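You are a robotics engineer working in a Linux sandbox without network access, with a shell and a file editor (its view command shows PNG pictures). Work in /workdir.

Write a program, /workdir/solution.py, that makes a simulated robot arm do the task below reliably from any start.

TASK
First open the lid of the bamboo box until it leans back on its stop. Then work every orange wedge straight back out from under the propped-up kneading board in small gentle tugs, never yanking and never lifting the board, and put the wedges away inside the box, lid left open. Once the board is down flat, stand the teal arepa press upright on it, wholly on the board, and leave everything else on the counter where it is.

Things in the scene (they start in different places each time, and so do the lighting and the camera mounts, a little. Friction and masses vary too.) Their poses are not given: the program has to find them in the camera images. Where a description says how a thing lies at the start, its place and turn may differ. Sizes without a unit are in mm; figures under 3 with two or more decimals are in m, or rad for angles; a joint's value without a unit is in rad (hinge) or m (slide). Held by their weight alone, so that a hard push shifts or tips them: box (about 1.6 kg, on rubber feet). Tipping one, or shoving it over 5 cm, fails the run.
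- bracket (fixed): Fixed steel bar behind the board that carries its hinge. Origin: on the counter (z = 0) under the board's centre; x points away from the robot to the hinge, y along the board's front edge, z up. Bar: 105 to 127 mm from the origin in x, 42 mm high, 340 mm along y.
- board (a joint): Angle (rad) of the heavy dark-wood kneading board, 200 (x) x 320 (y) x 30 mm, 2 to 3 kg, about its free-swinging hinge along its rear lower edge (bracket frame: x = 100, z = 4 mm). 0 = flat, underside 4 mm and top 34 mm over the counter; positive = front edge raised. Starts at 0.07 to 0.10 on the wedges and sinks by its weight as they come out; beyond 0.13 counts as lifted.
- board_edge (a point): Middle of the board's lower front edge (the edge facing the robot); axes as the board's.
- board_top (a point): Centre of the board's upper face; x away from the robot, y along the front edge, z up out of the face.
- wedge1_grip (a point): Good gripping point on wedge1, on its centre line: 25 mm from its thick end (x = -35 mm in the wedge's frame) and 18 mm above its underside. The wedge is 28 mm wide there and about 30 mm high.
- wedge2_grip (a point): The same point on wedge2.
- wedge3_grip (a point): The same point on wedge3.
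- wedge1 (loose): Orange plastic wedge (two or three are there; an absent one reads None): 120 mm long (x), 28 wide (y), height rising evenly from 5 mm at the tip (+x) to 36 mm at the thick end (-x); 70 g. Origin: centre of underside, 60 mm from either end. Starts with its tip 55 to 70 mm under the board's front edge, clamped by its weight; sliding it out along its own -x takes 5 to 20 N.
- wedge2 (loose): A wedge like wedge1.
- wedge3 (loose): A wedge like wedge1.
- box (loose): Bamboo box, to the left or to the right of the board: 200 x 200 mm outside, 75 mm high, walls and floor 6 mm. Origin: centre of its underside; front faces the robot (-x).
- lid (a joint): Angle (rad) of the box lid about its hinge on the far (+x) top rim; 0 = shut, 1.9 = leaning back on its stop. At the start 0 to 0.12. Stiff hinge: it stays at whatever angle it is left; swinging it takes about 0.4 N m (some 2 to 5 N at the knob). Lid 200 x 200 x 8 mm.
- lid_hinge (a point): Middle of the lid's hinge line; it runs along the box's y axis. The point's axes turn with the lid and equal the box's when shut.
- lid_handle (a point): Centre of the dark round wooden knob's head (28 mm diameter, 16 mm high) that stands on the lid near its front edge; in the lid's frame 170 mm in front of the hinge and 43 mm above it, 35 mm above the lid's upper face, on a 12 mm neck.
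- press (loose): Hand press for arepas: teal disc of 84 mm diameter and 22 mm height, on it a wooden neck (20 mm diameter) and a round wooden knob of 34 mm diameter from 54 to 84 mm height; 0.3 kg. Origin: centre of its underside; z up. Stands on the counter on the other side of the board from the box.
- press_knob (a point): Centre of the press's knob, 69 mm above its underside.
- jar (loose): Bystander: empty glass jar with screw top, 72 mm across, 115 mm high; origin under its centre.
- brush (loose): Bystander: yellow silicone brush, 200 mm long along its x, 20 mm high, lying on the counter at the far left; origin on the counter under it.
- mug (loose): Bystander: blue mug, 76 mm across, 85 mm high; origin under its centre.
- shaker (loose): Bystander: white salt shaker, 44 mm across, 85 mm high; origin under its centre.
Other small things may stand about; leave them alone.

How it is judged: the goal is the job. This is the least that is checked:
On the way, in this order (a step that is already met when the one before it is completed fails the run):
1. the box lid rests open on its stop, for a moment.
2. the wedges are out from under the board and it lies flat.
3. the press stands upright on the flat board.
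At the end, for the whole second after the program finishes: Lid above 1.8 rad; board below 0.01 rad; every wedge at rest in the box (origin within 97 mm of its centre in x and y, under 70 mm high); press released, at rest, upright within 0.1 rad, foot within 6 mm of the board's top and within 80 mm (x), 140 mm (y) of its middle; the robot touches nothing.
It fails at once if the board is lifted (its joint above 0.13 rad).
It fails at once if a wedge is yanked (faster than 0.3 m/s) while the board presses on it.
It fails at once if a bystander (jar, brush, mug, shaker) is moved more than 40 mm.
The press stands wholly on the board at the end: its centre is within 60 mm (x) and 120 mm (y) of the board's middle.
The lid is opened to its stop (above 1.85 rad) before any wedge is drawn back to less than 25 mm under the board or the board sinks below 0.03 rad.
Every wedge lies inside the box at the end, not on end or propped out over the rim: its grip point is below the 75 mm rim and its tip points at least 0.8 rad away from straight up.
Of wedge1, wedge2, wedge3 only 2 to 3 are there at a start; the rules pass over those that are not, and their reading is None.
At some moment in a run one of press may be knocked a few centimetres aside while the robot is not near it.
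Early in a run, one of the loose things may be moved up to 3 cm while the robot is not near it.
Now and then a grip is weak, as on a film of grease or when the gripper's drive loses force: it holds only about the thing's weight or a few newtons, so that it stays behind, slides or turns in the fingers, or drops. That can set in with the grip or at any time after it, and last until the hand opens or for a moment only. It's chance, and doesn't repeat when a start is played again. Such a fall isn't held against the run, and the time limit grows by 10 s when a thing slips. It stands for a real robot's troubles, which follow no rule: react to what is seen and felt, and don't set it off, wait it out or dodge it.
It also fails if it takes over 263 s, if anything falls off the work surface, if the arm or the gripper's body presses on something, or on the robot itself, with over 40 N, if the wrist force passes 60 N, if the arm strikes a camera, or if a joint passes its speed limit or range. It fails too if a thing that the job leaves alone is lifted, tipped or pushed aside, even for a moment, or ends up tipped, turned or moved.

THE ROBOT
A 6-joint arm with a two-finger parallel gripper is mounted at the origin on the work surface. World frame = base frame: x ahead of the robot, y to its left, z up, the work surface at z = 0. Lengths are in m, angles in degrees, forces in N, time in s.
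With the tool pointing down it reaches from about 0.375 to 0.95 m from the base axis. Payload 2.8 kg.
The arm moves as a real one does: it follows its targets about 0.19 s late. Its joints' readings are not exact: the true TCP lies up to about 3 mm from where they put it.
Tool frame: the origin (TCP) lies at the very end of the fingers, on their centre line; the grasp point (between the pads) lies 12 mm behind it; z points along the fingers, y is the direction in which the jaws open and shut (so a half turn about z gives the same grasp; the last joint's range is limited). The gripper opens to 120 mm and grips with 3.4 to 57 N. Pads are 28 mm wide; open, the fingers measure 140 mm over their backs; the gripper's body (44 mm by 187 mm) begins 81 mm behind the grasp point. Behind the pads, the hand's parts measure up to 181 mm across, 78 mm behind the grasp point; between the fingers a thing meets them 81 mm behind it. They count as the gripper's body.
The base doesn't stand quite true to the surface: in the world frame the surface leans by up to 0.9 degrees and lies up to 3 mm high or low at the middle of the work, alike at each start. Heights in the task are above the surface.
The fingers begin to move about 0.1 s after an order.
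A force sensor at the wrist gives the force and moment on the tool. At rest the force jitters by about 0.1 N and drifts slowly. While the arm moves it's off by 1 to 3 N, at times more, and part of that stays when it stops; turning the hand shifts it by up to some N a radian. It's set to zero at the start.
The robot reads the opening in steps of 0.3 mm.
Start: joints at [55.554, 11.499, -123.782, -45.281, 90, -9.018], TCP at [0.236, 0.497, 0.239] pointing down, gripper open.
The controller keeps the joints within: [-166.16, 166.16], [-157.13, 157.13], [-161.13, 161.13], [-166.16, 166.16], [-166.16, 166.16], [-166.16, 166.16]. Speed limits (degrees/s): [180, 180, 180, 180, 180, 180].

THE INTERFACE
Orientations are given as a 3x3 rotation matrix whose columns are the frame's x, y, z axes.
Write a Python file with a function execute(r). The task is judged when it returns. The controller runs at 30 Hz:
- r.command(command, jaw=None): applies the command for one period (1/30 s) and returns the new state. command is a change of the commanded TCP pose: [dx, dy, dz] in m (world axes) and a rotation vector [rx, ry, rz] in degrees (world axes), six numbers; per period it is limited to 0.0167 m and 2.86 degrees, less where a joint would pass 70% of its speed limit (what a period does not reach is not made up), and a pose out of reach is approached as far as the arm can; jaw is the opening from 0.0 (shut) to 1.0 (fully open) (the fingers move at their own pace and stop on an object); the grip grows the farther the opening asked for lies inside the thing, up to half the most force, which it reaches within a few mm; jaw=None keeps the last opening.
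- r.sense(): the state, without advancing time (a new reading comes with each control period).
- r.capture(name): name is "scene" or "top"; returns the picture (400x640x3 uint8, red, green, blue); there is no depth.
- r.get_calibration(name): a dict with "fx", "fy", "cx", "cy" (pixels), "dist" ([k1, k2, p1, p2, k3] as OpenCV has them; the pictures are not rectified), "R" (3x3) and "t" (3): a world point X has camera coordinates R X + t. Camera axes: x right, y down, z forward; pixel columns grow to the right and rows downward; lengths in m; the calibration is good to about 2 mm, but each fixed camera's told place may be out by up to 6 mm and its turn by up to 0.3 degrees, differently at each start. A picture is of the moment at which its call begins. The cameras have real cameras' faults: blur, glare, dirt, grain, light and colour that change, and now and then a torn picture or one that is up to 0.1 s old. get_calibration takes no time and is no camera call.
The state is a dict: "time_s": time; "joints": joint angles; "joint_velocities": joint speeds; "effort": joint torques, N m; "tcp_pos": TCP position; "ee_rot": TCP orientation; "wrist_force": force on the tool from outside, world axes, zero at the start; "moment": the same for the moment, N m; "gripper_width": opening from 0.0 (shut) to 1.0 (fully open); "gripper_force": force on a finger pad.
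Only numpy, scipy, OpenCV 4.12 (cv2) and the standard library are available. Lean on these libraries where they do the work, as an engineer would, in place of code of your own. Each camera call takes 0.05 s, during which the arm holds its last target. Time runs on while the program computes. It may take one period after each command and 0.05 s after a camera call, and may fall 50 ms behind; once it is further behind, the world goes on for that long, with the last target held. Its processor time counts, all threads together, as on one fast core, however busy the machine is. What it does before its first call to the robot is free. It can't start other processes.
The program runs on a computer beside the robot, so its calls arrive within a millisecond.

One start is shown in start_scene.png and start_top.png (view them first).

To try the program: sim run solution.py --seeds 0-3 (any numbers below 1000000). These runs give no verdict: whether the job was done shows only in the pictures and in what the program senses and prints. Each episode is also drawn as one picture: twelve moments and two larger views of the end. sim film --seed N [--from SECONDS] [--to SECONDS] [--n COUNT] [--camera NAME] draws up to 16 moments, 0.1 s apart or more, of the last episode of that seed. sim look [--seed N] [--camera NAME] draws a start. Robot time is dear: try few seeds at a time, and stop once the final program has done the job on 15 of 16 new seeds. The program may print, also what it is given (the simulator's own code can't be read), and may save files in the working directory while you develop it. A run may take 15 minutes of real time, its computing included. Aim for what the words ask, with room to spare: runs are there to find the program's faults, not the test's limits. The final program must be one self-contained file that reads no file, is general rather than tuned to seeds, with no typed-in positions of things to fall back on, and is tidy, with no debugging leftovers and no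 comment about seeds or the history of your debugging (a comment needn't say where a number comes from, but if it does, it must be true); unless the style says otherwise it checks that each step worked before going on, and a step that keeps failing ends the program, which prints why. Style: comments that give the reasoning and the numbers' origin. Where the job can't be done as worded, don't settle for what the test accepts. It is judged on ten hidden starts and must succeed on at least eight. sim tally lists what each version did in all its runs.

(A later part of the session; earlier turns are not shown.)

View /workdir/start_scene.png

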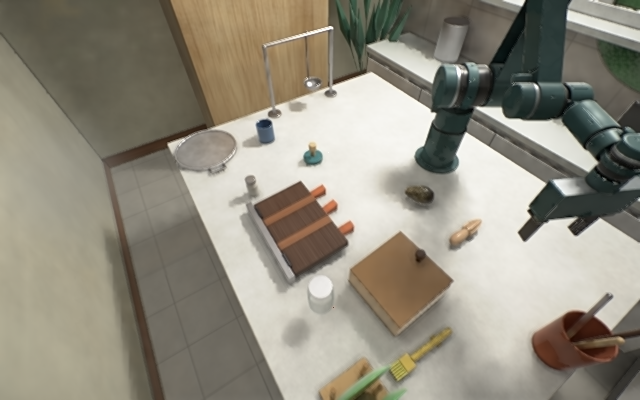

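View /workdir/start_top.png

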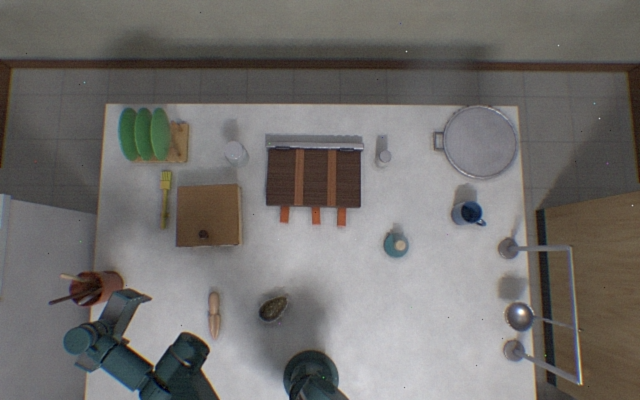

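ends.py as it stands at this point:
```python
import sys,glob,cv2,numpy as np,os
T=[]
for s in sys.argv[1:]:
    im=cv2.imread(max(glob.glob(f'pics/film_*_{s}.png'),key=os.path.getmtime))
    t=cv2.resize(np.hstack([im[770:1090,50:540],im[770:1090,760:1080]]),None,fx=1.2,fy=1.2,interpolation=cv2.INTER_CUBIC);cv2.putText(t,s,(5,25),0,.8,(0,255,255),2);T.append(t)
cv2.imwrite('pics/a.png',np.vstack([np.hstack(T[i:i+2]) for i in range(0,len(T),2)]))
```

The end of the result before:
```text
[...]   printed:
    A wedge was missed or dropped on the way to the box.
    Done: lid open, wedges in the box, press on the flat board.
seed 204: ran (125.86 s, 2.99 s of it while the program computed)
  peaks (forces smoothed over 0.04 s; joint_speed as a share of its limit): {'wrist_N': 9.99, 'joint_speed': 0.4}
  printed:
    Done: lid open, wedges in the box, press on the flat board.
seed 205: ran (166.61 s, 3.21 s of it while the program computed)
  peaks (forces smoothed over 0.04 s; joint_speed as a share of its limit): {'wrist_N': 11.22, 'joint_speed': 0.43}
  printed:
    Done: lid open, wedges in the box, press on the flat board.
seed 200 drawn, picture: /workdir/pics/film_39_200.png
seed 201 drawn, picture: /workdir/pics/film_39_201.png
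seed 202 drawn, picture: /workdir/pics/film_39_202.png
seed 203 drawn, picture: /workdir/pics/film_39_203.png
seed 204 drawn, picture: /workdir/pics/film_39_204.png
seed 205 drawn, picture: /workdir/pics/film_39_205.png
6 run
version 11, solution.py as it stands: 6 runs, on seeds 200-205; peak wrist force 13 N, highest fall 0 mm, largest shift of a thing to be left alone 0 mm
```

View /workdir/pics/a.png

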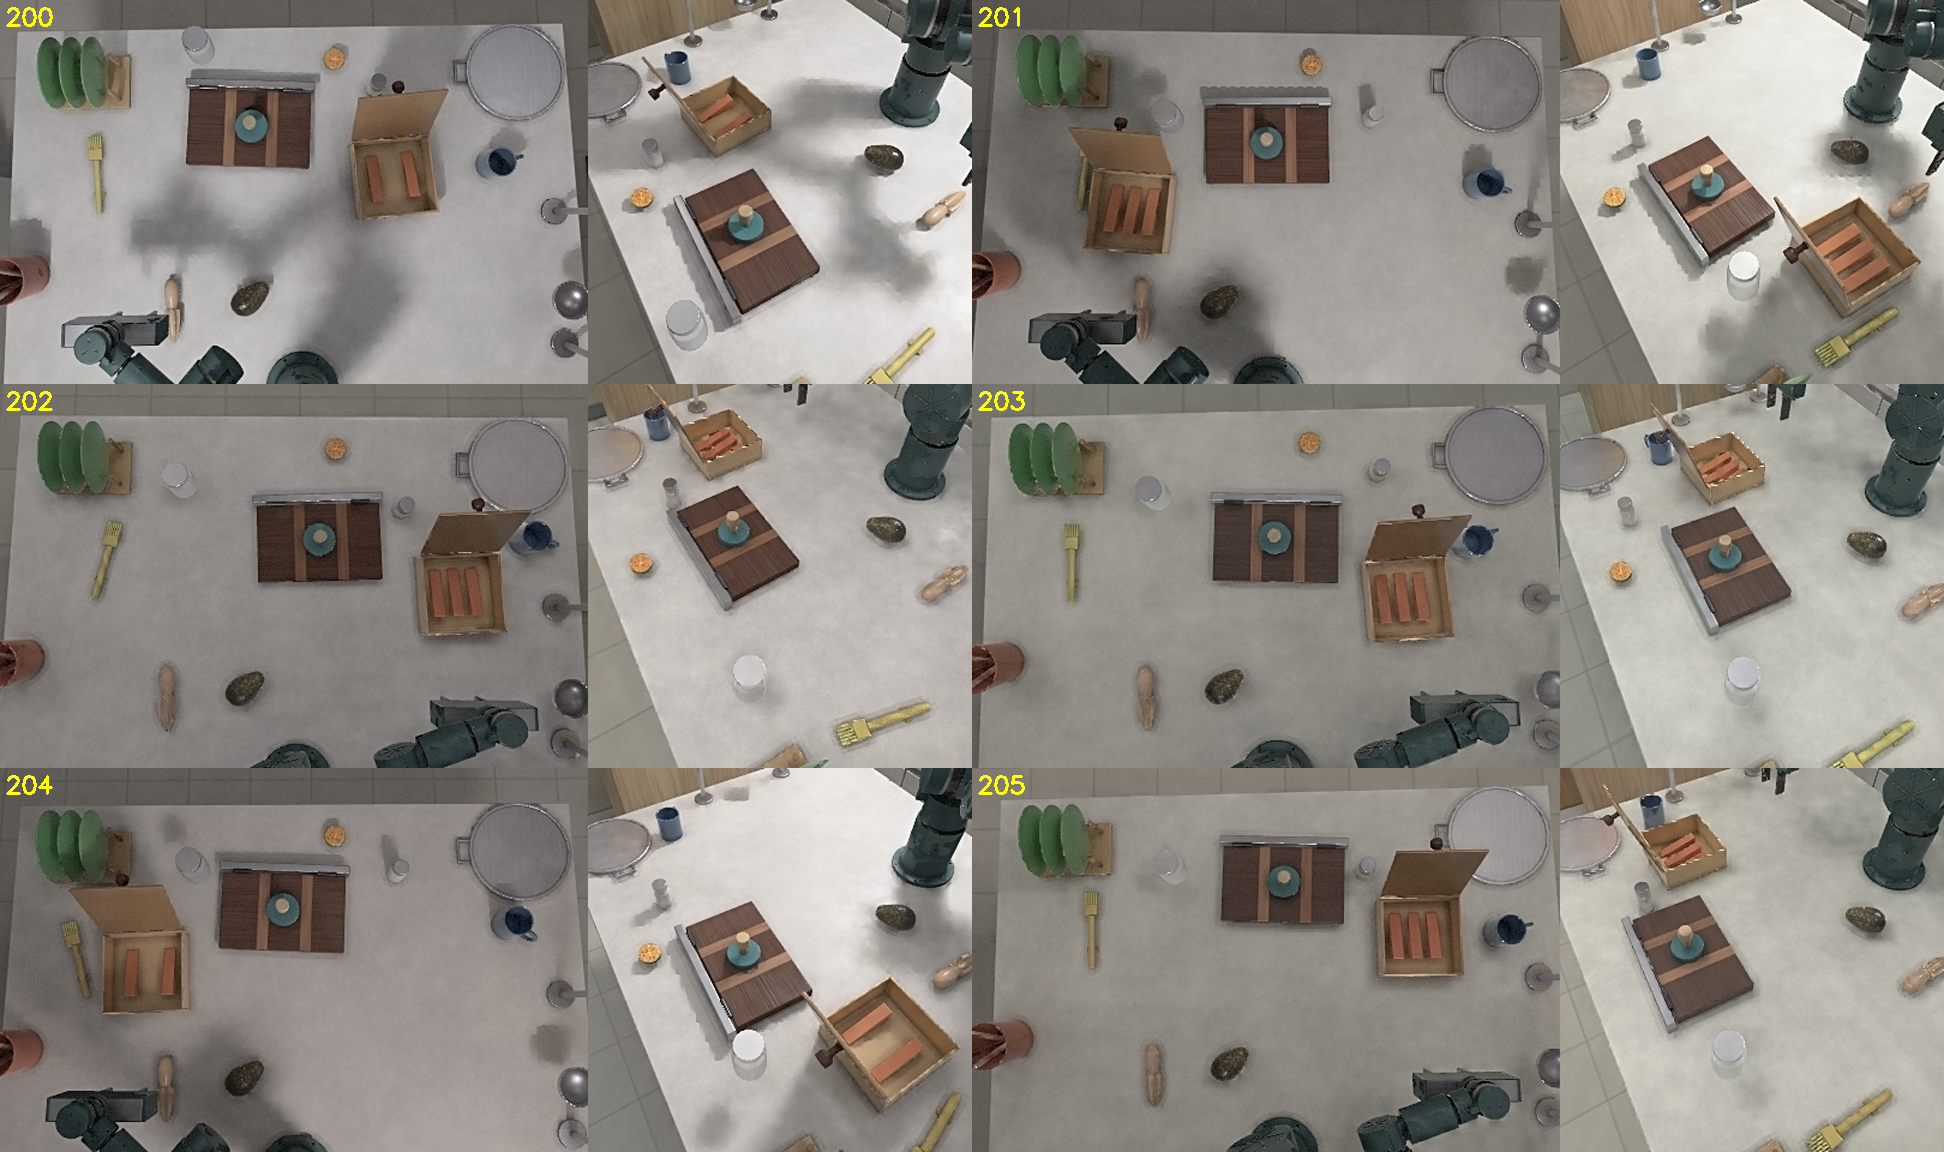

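```bash
cd /workdir; sim run solution.py --seeds 206-210; python3 ends.py 206 207 208 209 210 210; sim tally | tail -1
```

View /workdir/pics/a.png

```text
seed 206: ran (122.51 s, 3.48 s of it while the program computed)
  peaks (forces smoothed over 0.04 s; joint_speed as a share of its limit): {'wrist_N': 11.21, 'joint_speed': 0.34}
  printed:
    Done: lid open, wedges in the box, press on the flat board.
seed 207: ran (124.78 s, 3.42 s of it while the program computed)
  peaks (forces smoothed over 0.04 s; joint_speed as a share of its limit): {'wrist_N': 12.42, 'joint_speed': 0.45}
  printed:
    Done: lid open, wedges in the box, press on the flat board.
seed 208: ran (174.17 s, 4.07 s of it while the program computed)
  peaks (forces smoothed over 0.04 s; joint_speed as a share of its limit): {'wrist_N': 10.33, 'joint_speed': 0.43}
  printed:
    A wedge slipped while being tugged.
    Done: lid open, wedges in the box, press on the flat board.
seed 209: ran (160.02 s, 3.35 s of it while the program computed)
  peaks (forces smoothed over 0.04 s; joint_speed as a share of its limit): {'wrist_N': 11.44, 'joint_speed': 0.39}
  printed:
    Done: lid open, wedges in the box, press on the flat board.
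seed 210: ran (157.05 s, 3.28 s of it while the program computed)
  peaks (forces smoothed over 0.04 s; joint_speed as a share of its limit): {'wrist_N': 10.27, 'joint_speed': 0.4}
  printed:
    Done: lid open, wedges in the box, press on the flat board.
seed 206 drawn, picture: /workdir/pics/film_44_206.png
seed 207 drawn, picture: /workdir/pics/film_44_207.png
seed 208 drawn, picture: /workdir/pics/film_44_208.png
seed 209 drawn, picture: /workdir/pics/film_44_209.png
seed 210 drawn, picture: /workdir/pics/film_44_210.png
5 run
version 11, solution.py as it stands: 11 runs, on seeds 200-210; peak wrist force 13 N, highest fall 1 mm, largest shift of a thing to be left alone 0 mm
```

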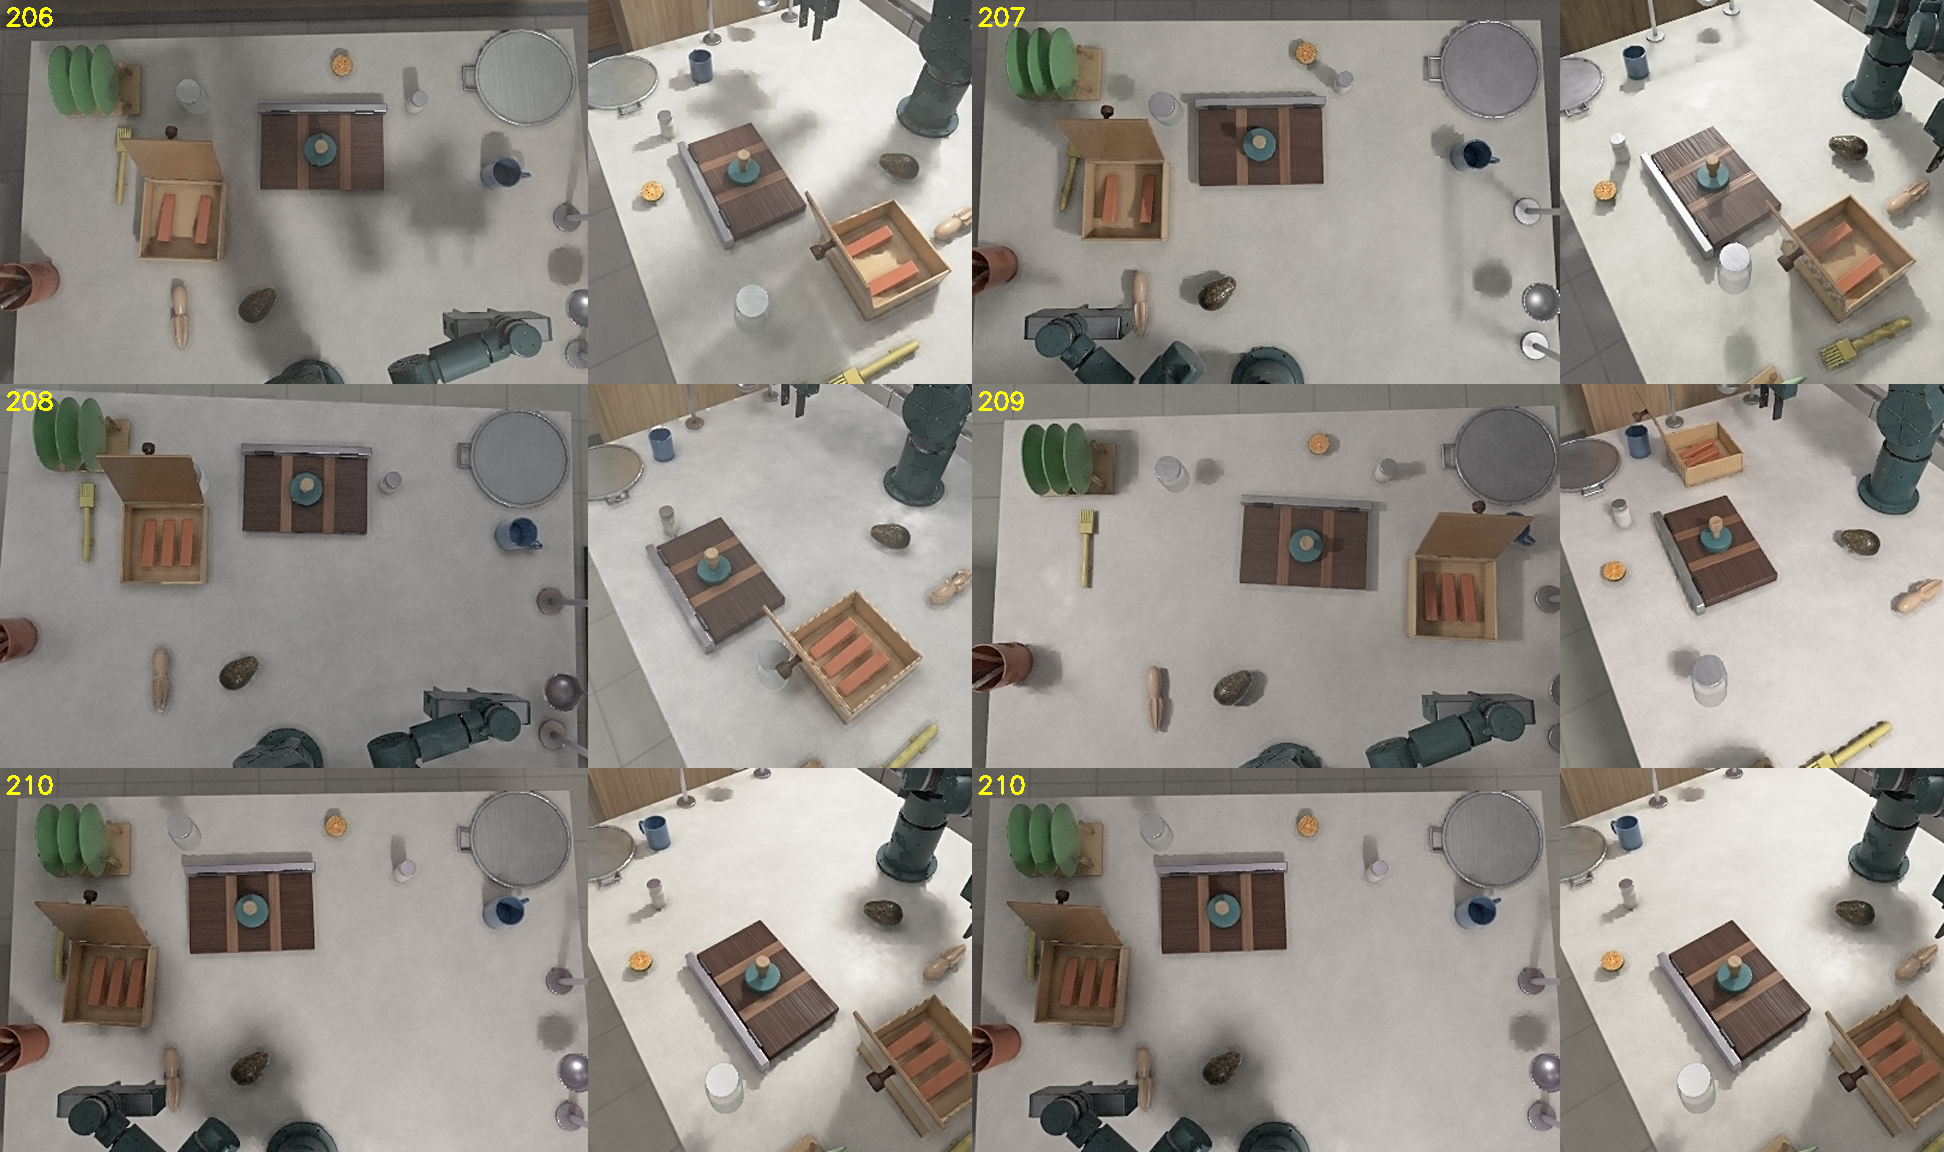

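```bash
cd /workdir; sim run solution.py --seeds 211-215; python3 ends.py 211 212 213 214 215 215; sim tally | tail -4; grep -n -i -E "DBG|seed|open\(|pickle|print\(" solution.py; wc -l solution.py
```

View /workdir/pics/a.png

```text
seed 211: ran (62.16 s, 1.23 s of it while the program computed)
  peaks (forces smoothed over 0.04 s; joint_speed as a share of its limit): {'wrist_N': 2.2, 'joint_speed': 0.36}
  printed:
    The lid is not on its stop yet (seen at 0.03 rad).
    The lid is not on its stop yet (seen at 0.03 rad).
    The lid is not on its stop yet (seen at 0.03 rad).
    The lid is not on its stop yet (seen at 0.03 rad).
    Stopped: the lid does not reach its stop.
seed 212: ran (125.12 s, 3.25 s of it while the program computed)
  peaks (forces smoothed over 0.04 s; joint_speed as a share of its limit): {'wrist_N': 9.74, 'joint_speed': 0.57}
  printed:
    Done: lid open, wedges in the box, press on the flat board.
seed 213: ran (162.25 s, 3.48 s of it while the program computed)
  peaks (forces smoothed over 0.04 s; joint_speed as a share of its limit): {'wrist_N': 13.59, 'joint_speed': 0.41}
  printed:
    Done: lid open, wedges in the box, press on the flat board.
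seed 214: ran (161.61 s, 3.84 s of it while the program computed)
  peaks (forces smoothed over 0.04 s; joint_speed as a share of its limit): {'wrist_N': 10.41, 'joint_speed': 0.6}
  printed:
    Done: lid open, wedges in the box, press on the flat board.
seed 215: ran (175.62 s, 4.03 s of it while the program computed)
  peaks (forces smoothed over 0.04 s; joint_speed as a share of its limit): {'wrist_N': 10.21, 'joint_speed': 0.39}
  printed:
    A wedge slipped while being tugged.
    Done: lid open, wedges in the box, press on the flat board.
seed 211 drawn, picture: /workdir/pics/film_49_211.png
seed 212 drawn, picture: /workdir/pics/film_49_212.png
seed 213 drawn, picture: /workdir/pics/film_49_213.png
seed 214 drawn, picture: /workdir/pics/film_49_214.png
seed 215 drawn, picture: /workdir/pics/film_49_215.png
5 run
version 8, solution.py: 10 runs, on seeds 100-109; peak wrist force 18 N, highest fall 1 mm, largest shift of a thing to be left alone 8 mm
version 9, dev.py: 1 runs, on seeds 107; peak wrist force 18 N, highest fall 1 mm, largest shift of a thing to be left alone 0 mm
version 10, dev.py: 1 runs, on seeds 106; peak wrist force 10 N, highest fall 0 mm, largest shift of a thing to be left alone 0 mm
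version 11, solution.py as it stands: 16 runs, on seeds 200-215; peak wrist force 14 N, highest fall 1 mm, largest shift of a thing to be left alone 0 mm
640:            print(f"The lid is not on its stop yet (seen at {self.scene.box.hinge:.2f} rad).")
779:                print("A wedge jams." if arm.holding else "A wedge slipped while being tugged.")
788:                print("A wedge was missed or dropped on the way to the box.")
845:            print("The press is not standing well inside the board yet.")
895:        print("Done: lid open, wedges in the box, press on the flat board.")
897:        print(f"Stopped: {failure}.")
897 solution.py
```

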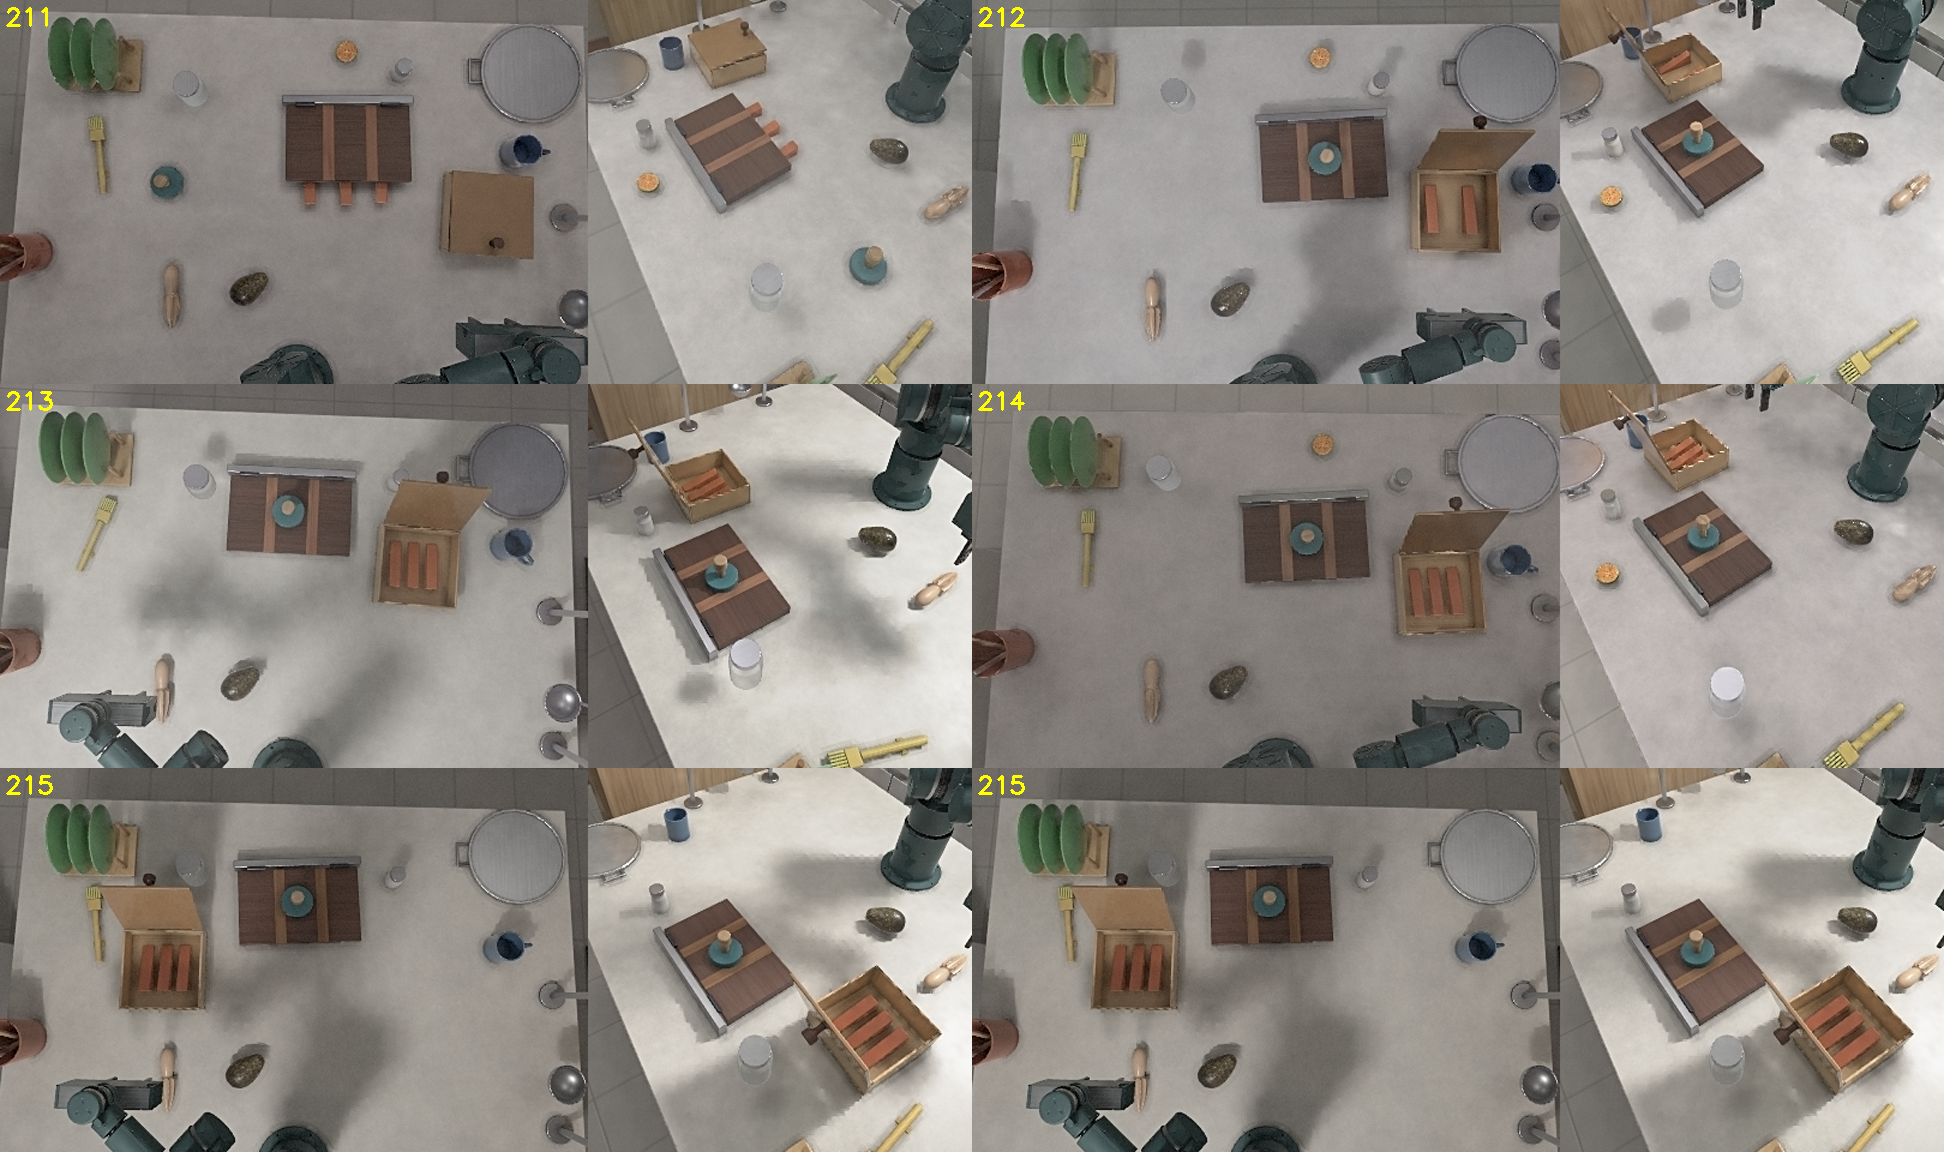

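```bash
cd /workdir; p=$(sim film --seed 211 --from 10 --to 16 --n 4 | awk '{print $2}'); python3 -c "
import cv2,numpy as np
im=cv2.imread('$p');print(im.shape);cv2.imwrite('pics/a.png',cv2.resize(im,None,fx=1.6,fy=1.6,interpolation=cv2.INTER_CUBIC))"; grep -E '^\s*def ' solution.py | sort | uniq -d; sed -n 305,460p solution.py
```

View /workdir/pics/a.png

```text
(900, 1200, 3)
    def __init__(self, robot):
    def shoot(self):
        patches, count = ndimage.label(ndimage.binary_opening(mask, np.ones((6, 6))))
        for patch in (patches == i + 1 for i in range(count)):
            # The half-way contour undoes the blur, and parts neighbours and reflections.
            cores, parts = ndimage.label(patch & (orange > np.percentile(orange[patch], 80) / 2))
            for core in (cores == i + 1 for i in range(parts)):
                strength, blob = np.percentile(orange[core], 80), points[core]
                # The board's inlaid stripes have a wedge's width, but under half its strength.
                stripe = strength <= 7 and self.over_board(blob.mean(0))
                # At least 50 mm of a wedge shows; half of that area will do.
                if len(blob) * CELL ** 2 > 0.025 * WEDGE_WIDTH and not stripe:
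                    yield strength, blob

    def sort_wedges(self, level, expected):
        stuck, loose, stowed, covered = [], [], 0, np.empty((0, 3))
        blobs = sorted(self.orange_blobs(level), key=lambda found: -found[0])
        for strength, blob in blobs:
            centre, axis = blob.mean(0), np.linalg.eigh(np.cov(blob.T))[1][:, -1]
            whole = np.ptp(blob @ axis) > 0.080     # two thirds of a wedge's length
            at_edge = self.over_board(blob, 0.025).any() and self.board.local(centre)[0] < BOARD_FRONT
            pointing_in = not whole or abs(axis @ self.board.axes[0]) > 0.8
            if at_edge and pointing_in and not self.over_box(centre, 0.015):
                wedge = self.fit_stuck_wedge(blob)
                if self.depth_under_board(wedge) > -0.008:      # not clear by two pixels
                    stuck.append(wedge)
                    continue
            # The box's walls show orange streaks of up to half a wedge's strength (measured), so
            # a faint patch counts only while a wedge is missing, and never on the rim.
            missing = len(stuck) + len(loose) + stowed < expected
            vivid = strength > 0.7 * blobs[0][0]
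            if not (missing or vivid):
                continue
            # What lies in the box is seen through its mouth; what is propped on the rim juts
            # out, and may look short for its slant.
            if self.top.in_line_with(blob, self.box.world(BOX_MOUTH)).mean() > 0.97:
                # Neighbours may merge; measured, each shows 0.9 to 1.2 times its footprint.
                stowed += max(1, round(len(blob) * CELL ** 2 / (1.05 * 2 * WEDGE_HALF * WEDGE_WIDTH)))
                covered = np.vstack([covered, blob])
            elif (missing and vivid) if self.over_box(centre, 0.03) else whole:
                loose.append(self.fit_loose_wedge(centre, np.arctan2(axis[1], axis[0])))
        return Wedges(stuck, loose, stowed, covered)

    def find_wedges(self, expected):
        """All wedges: at least as many as expected, and one under the board if it is not flat."""
        self.track_board()
        propped = self.board.hinge > BOARD_PROPPED / 3
        # Measured: a wedge stands 16 above its background, under glare about half of that.
        # Fainter patches are admitted only while a wedge is missing.
        for level in (5.5, 4.0, 3.0):
            wedges = self.sort_wedges(level, expected)
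            seen = len(wedges.stuck) + len(wedges.loose) + wedges.stowed
            if seen >= expected and (wedges.stuck or not propped):
                return wedges
        raise Failure(f"only {seen} of {expected} wedges can be seen" if seen < expected else
                      "the board is still propped up, but no wedge can be seen under it")

    def fit_wedge(self, guess, hidden_by):
        hidden_by = [*hidden_by, on_lid(self.box, LID_SLAB)]
        return fit(self.cameras, lambda wedge: [(ORANGE, wedge.world(WEDGE_BODY), hidden_by)],
                   around(guess, 0.008), "x y yaw")

    def fit_stuck_wedge(self, blob):
        spots = self.board.local(blob)
        thick_end = self.board.world([spots[:, 0].min(), spots[:, 1].mean(), 0])
        guess = Pose(*(thick_end + WEDGE_HALF * self.board.axes[0]), self.board.yaw)
        return self.fit_wedge(guess, [board_slab(self.board), self.box.world(BOX_BODY)])[0]

    def fit_loose_wedge(self, centre, yaw):
        """The oblique camera tells the thick end from the tip."""
        heights = [BOARD_TOP if self.over_board(centre) else 0.0]
        if self.over_box(centre, 0.03):     # dropped onto the rim, or leaning on it
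            heights += [BOX_RIM / 2, BOX_RIM]
        fits = [self.fit_wedge(Pose(*centre[:2], height, turn), [])
                for height in heights for turn in (yaw, yaw + np.pi)]
        return max(fits, key=lambda found: found[1])[0]

    def find_press(self):
        """Other things have some teal in them; the press is the teal disc with a wooden knob."""
        teal = np.maximum(self.top.plan(TEAL, 0.022), 0)
        teal[self.top.plan(OFF_TEAL, 0.022) > teal] = 0     # rather green than teal
        # A band-pass at the disc's size bridges the knob and drops broad tints of the counter.
        teal = ndimage.gaussian_filter(teal, 0.025 / CELL) - ndimage.gaussian_filter(teal, 0.060 / CELL)
        peaks = (teal == ndimage.maximum_filter(teal, round(0.084 / CELL))) & (teal > 0.3 * teal.max())
        discs, upright = [], []
        for x, y, _ in PLAN[peaks][np.argsort(teal[peaks])[-5:]]:
            guess = Pose(x, y, BOARD_TOP * self.over_board((x, y, 0)))
            guess, _ = fit([self.top], press_parts, around(guess, 0.040), "x y")
            disc, disc_score = fit([self.top], lambda p: press_parts(p)[:1], around(guess, 0.008), "x y")
            knob, knob_score = fit([self.top], lambda p: press_parts(p)[1:], [disc], "x y")
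            discs.append(disc)
            # Measured: on an upright press the two agree within 11 mm and each scores over 400;
            # on other things one of them stays under 170.
            if np.hypot(knob.x - disc.x, knob.y - disc.y) < 0.016 and min(disc_score, knob_score) > 210:
                upright.append((disc_score * knob_score, Pose(*np.mean([disc, knob], axis=0))))
        if upright:
            return max(upright)[1]
        fallen = [pose._replace(yaw=yaw, hinge=tilt) for disc in discs for pose in around(disc, 0.016)
                  for yaw in np.arange(-np.pi, np.pi, 0.4) for tilt in (PRESS_LEANING, *PRESS_LYING)]
        press, _ = fit([self.top], press_parts, fallen, "x y yaw")
        if min(self.top.contrast(*part) for part in press_parts(press)) < 150:
            raise Failure("no standing press can be seen")
        if press.hinge > PRESS_LEANING:
            raise Failure("the press has fallen on its side, and this program cannot right it")
        return press

    def clutter_beside(self, press, yaws):
        """For each heading of the hand, how unlike bare counter it looks behind the fingers.

        Colour shows a thing like the mug, edges a colourless one like the jar. The board is
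        lower than the fingertips and does not count.
        """
        teal, off_teal, light = (self.top.plan(c, 0.022) for c in (TEAL, OFF_TEAL, LIGHTNESS))
        clutter = np.hypot(teal, off_teal) + 4 * ndimage.gaussian_gradient_magnitude(light, 1)
        clutter[self.over_board(PLAN, 0.015)] = 0
        scores = []
        for yaw in yaws:
            x, y, _ = np.moveaxis(abs(press._replace(yaw=yaw).local(PLAN)), -1, 0)
            scores.append(clutter[(x < 0.040) & (y > 0.055) & (y < 0.125)].mean())  # a mug's size
        return np.array(scores)


# ---------------------------------------------------------------- arm

TICK = 1 / 30
JAW_SPAN = 0.120
PAD = 0.012             # from the fingertips back to the grasp point
# Measured: a hard contact builds up about 15 N per mm, and the arm runs on for its lag of
# 0.19 s. So it creeps where a touch is expected and goes slowly where one is possible.
CREEP, SLOW, FAST = 0.008, 0.020, 0.30
SWING_RADIUS = 0.43     # outside the inner reach limit (0.375), in front of the open lid


def hand(yaw, tilt=0.0):
    """Fingers down and jaws across the heading yaw; tilt leans the wrist along the heading."""
    return Rotation.from_euler("ZYX", [yaw, tilt, np.pi])


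def wrap(angle, period):
    return (angle + period / 2) % period - period / 2


def within_reach(tcp):
    """Keep a fingers-down target outside the zone where the elbow would meet its limit.

    Lengths fitted to logged joint angles: the shoulder is level with the wrist when the TCP
    is 0.09 high, the wrist link is 0.200 long and 0.086 off the base axis, and the elbow's
    limit keeps shoulder and wrist 0.138 apart (0.143 leaves a margin).
    """
    least = np.hypot(0.200 + np.sqrt(max(0.143 ** 2 - (tcp[2] - 0.09) ** 2, 0)), 0.086)
    return np.r_[tcp[:2] * max(1, least / np.hypot(*tcp[:2])), tcp[2]]


class Arm:
    """Absolute, force-watched moves on top of the controller's incremental commands."""

    def __init__(self, robot):
        self.robot = robot
```

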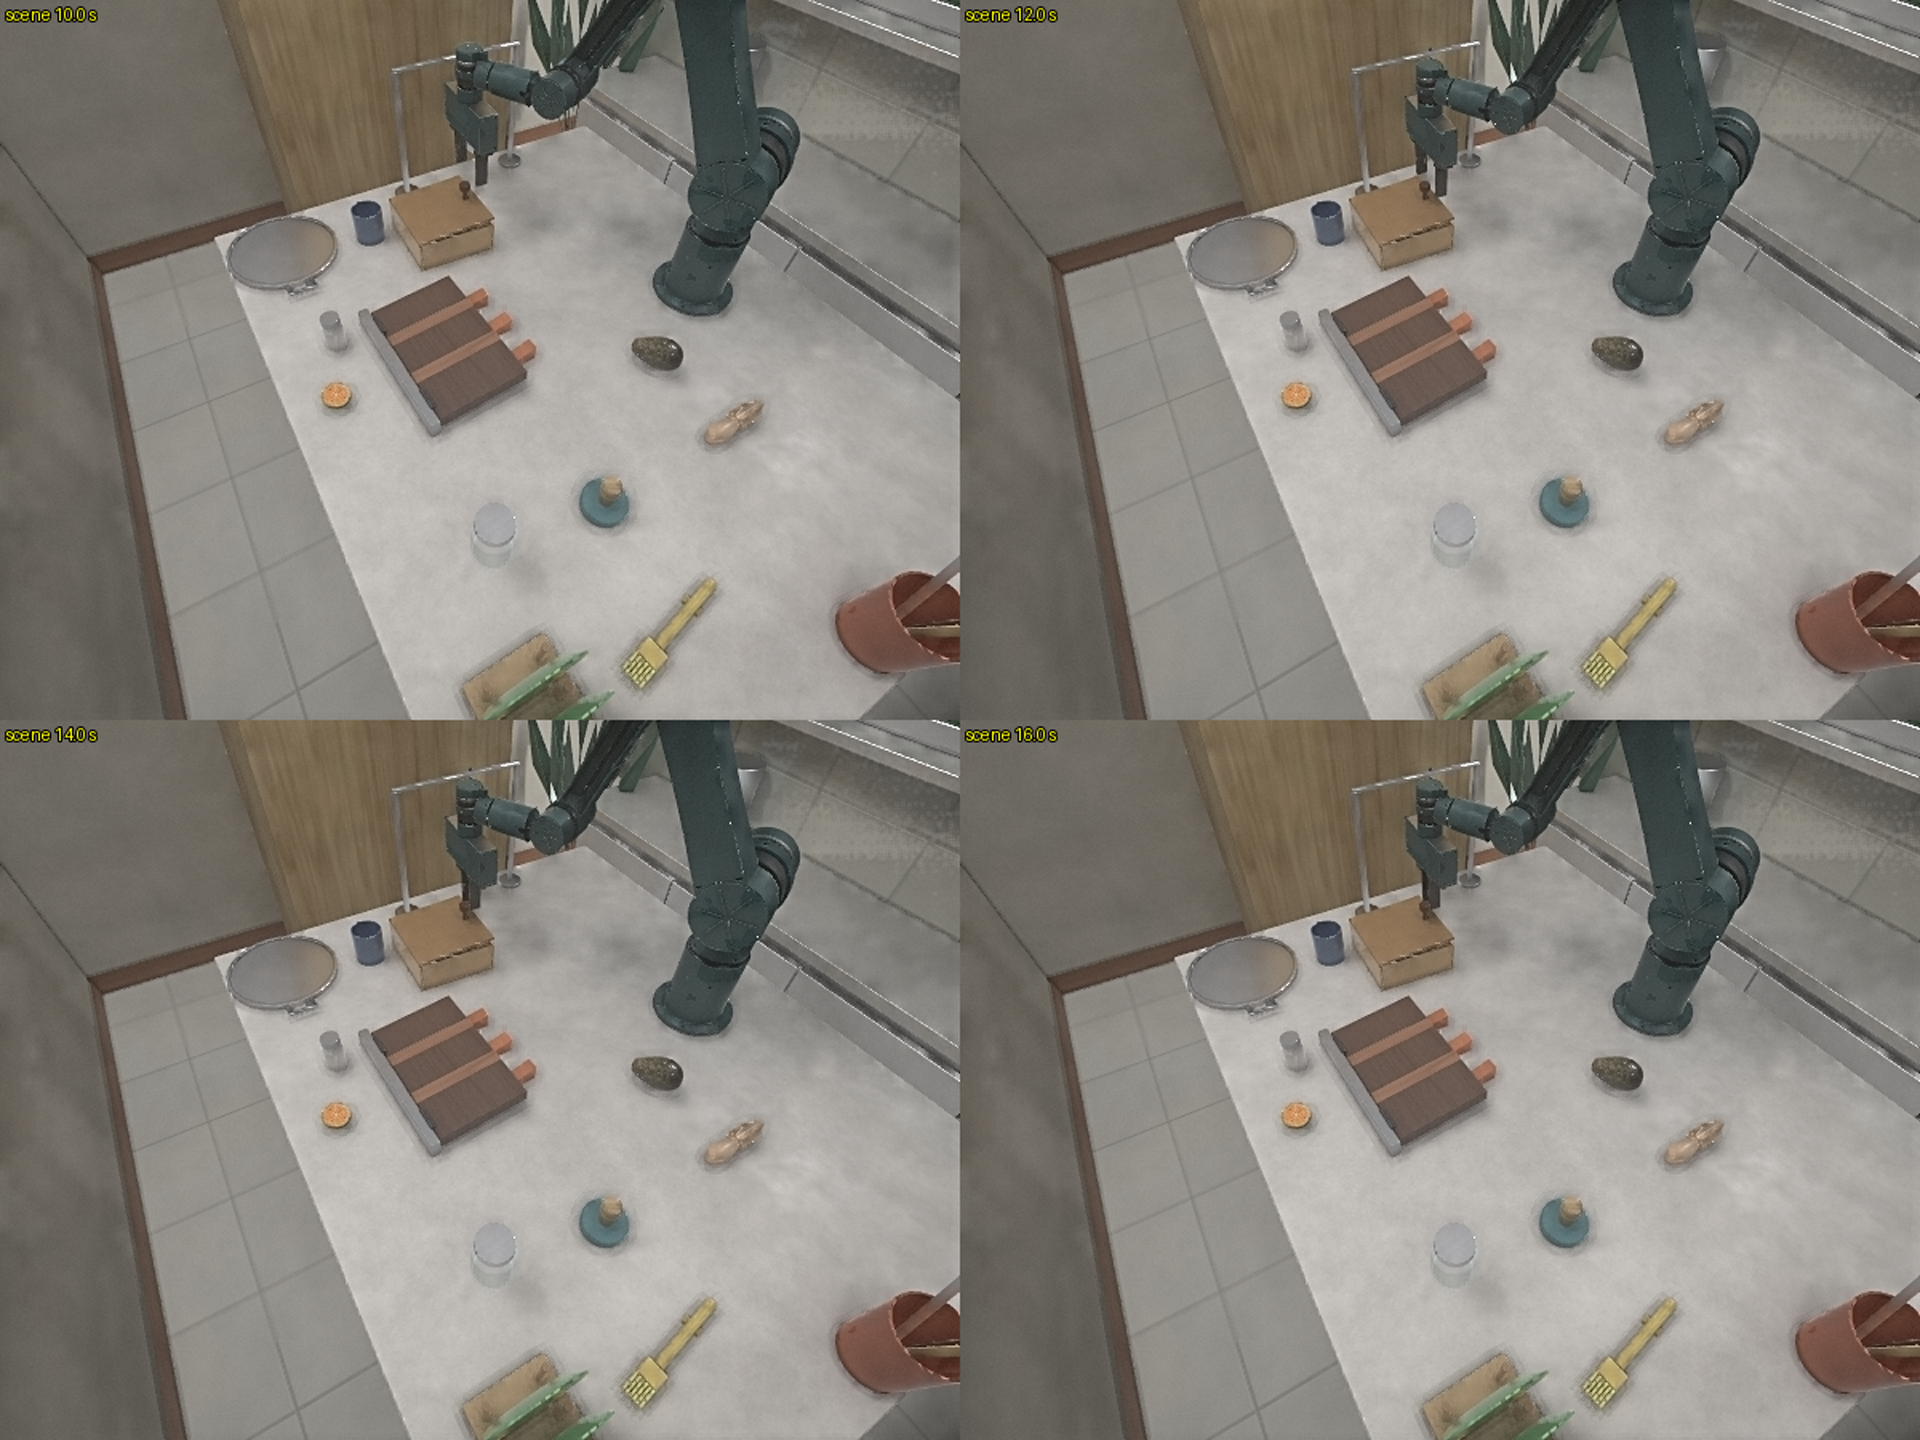

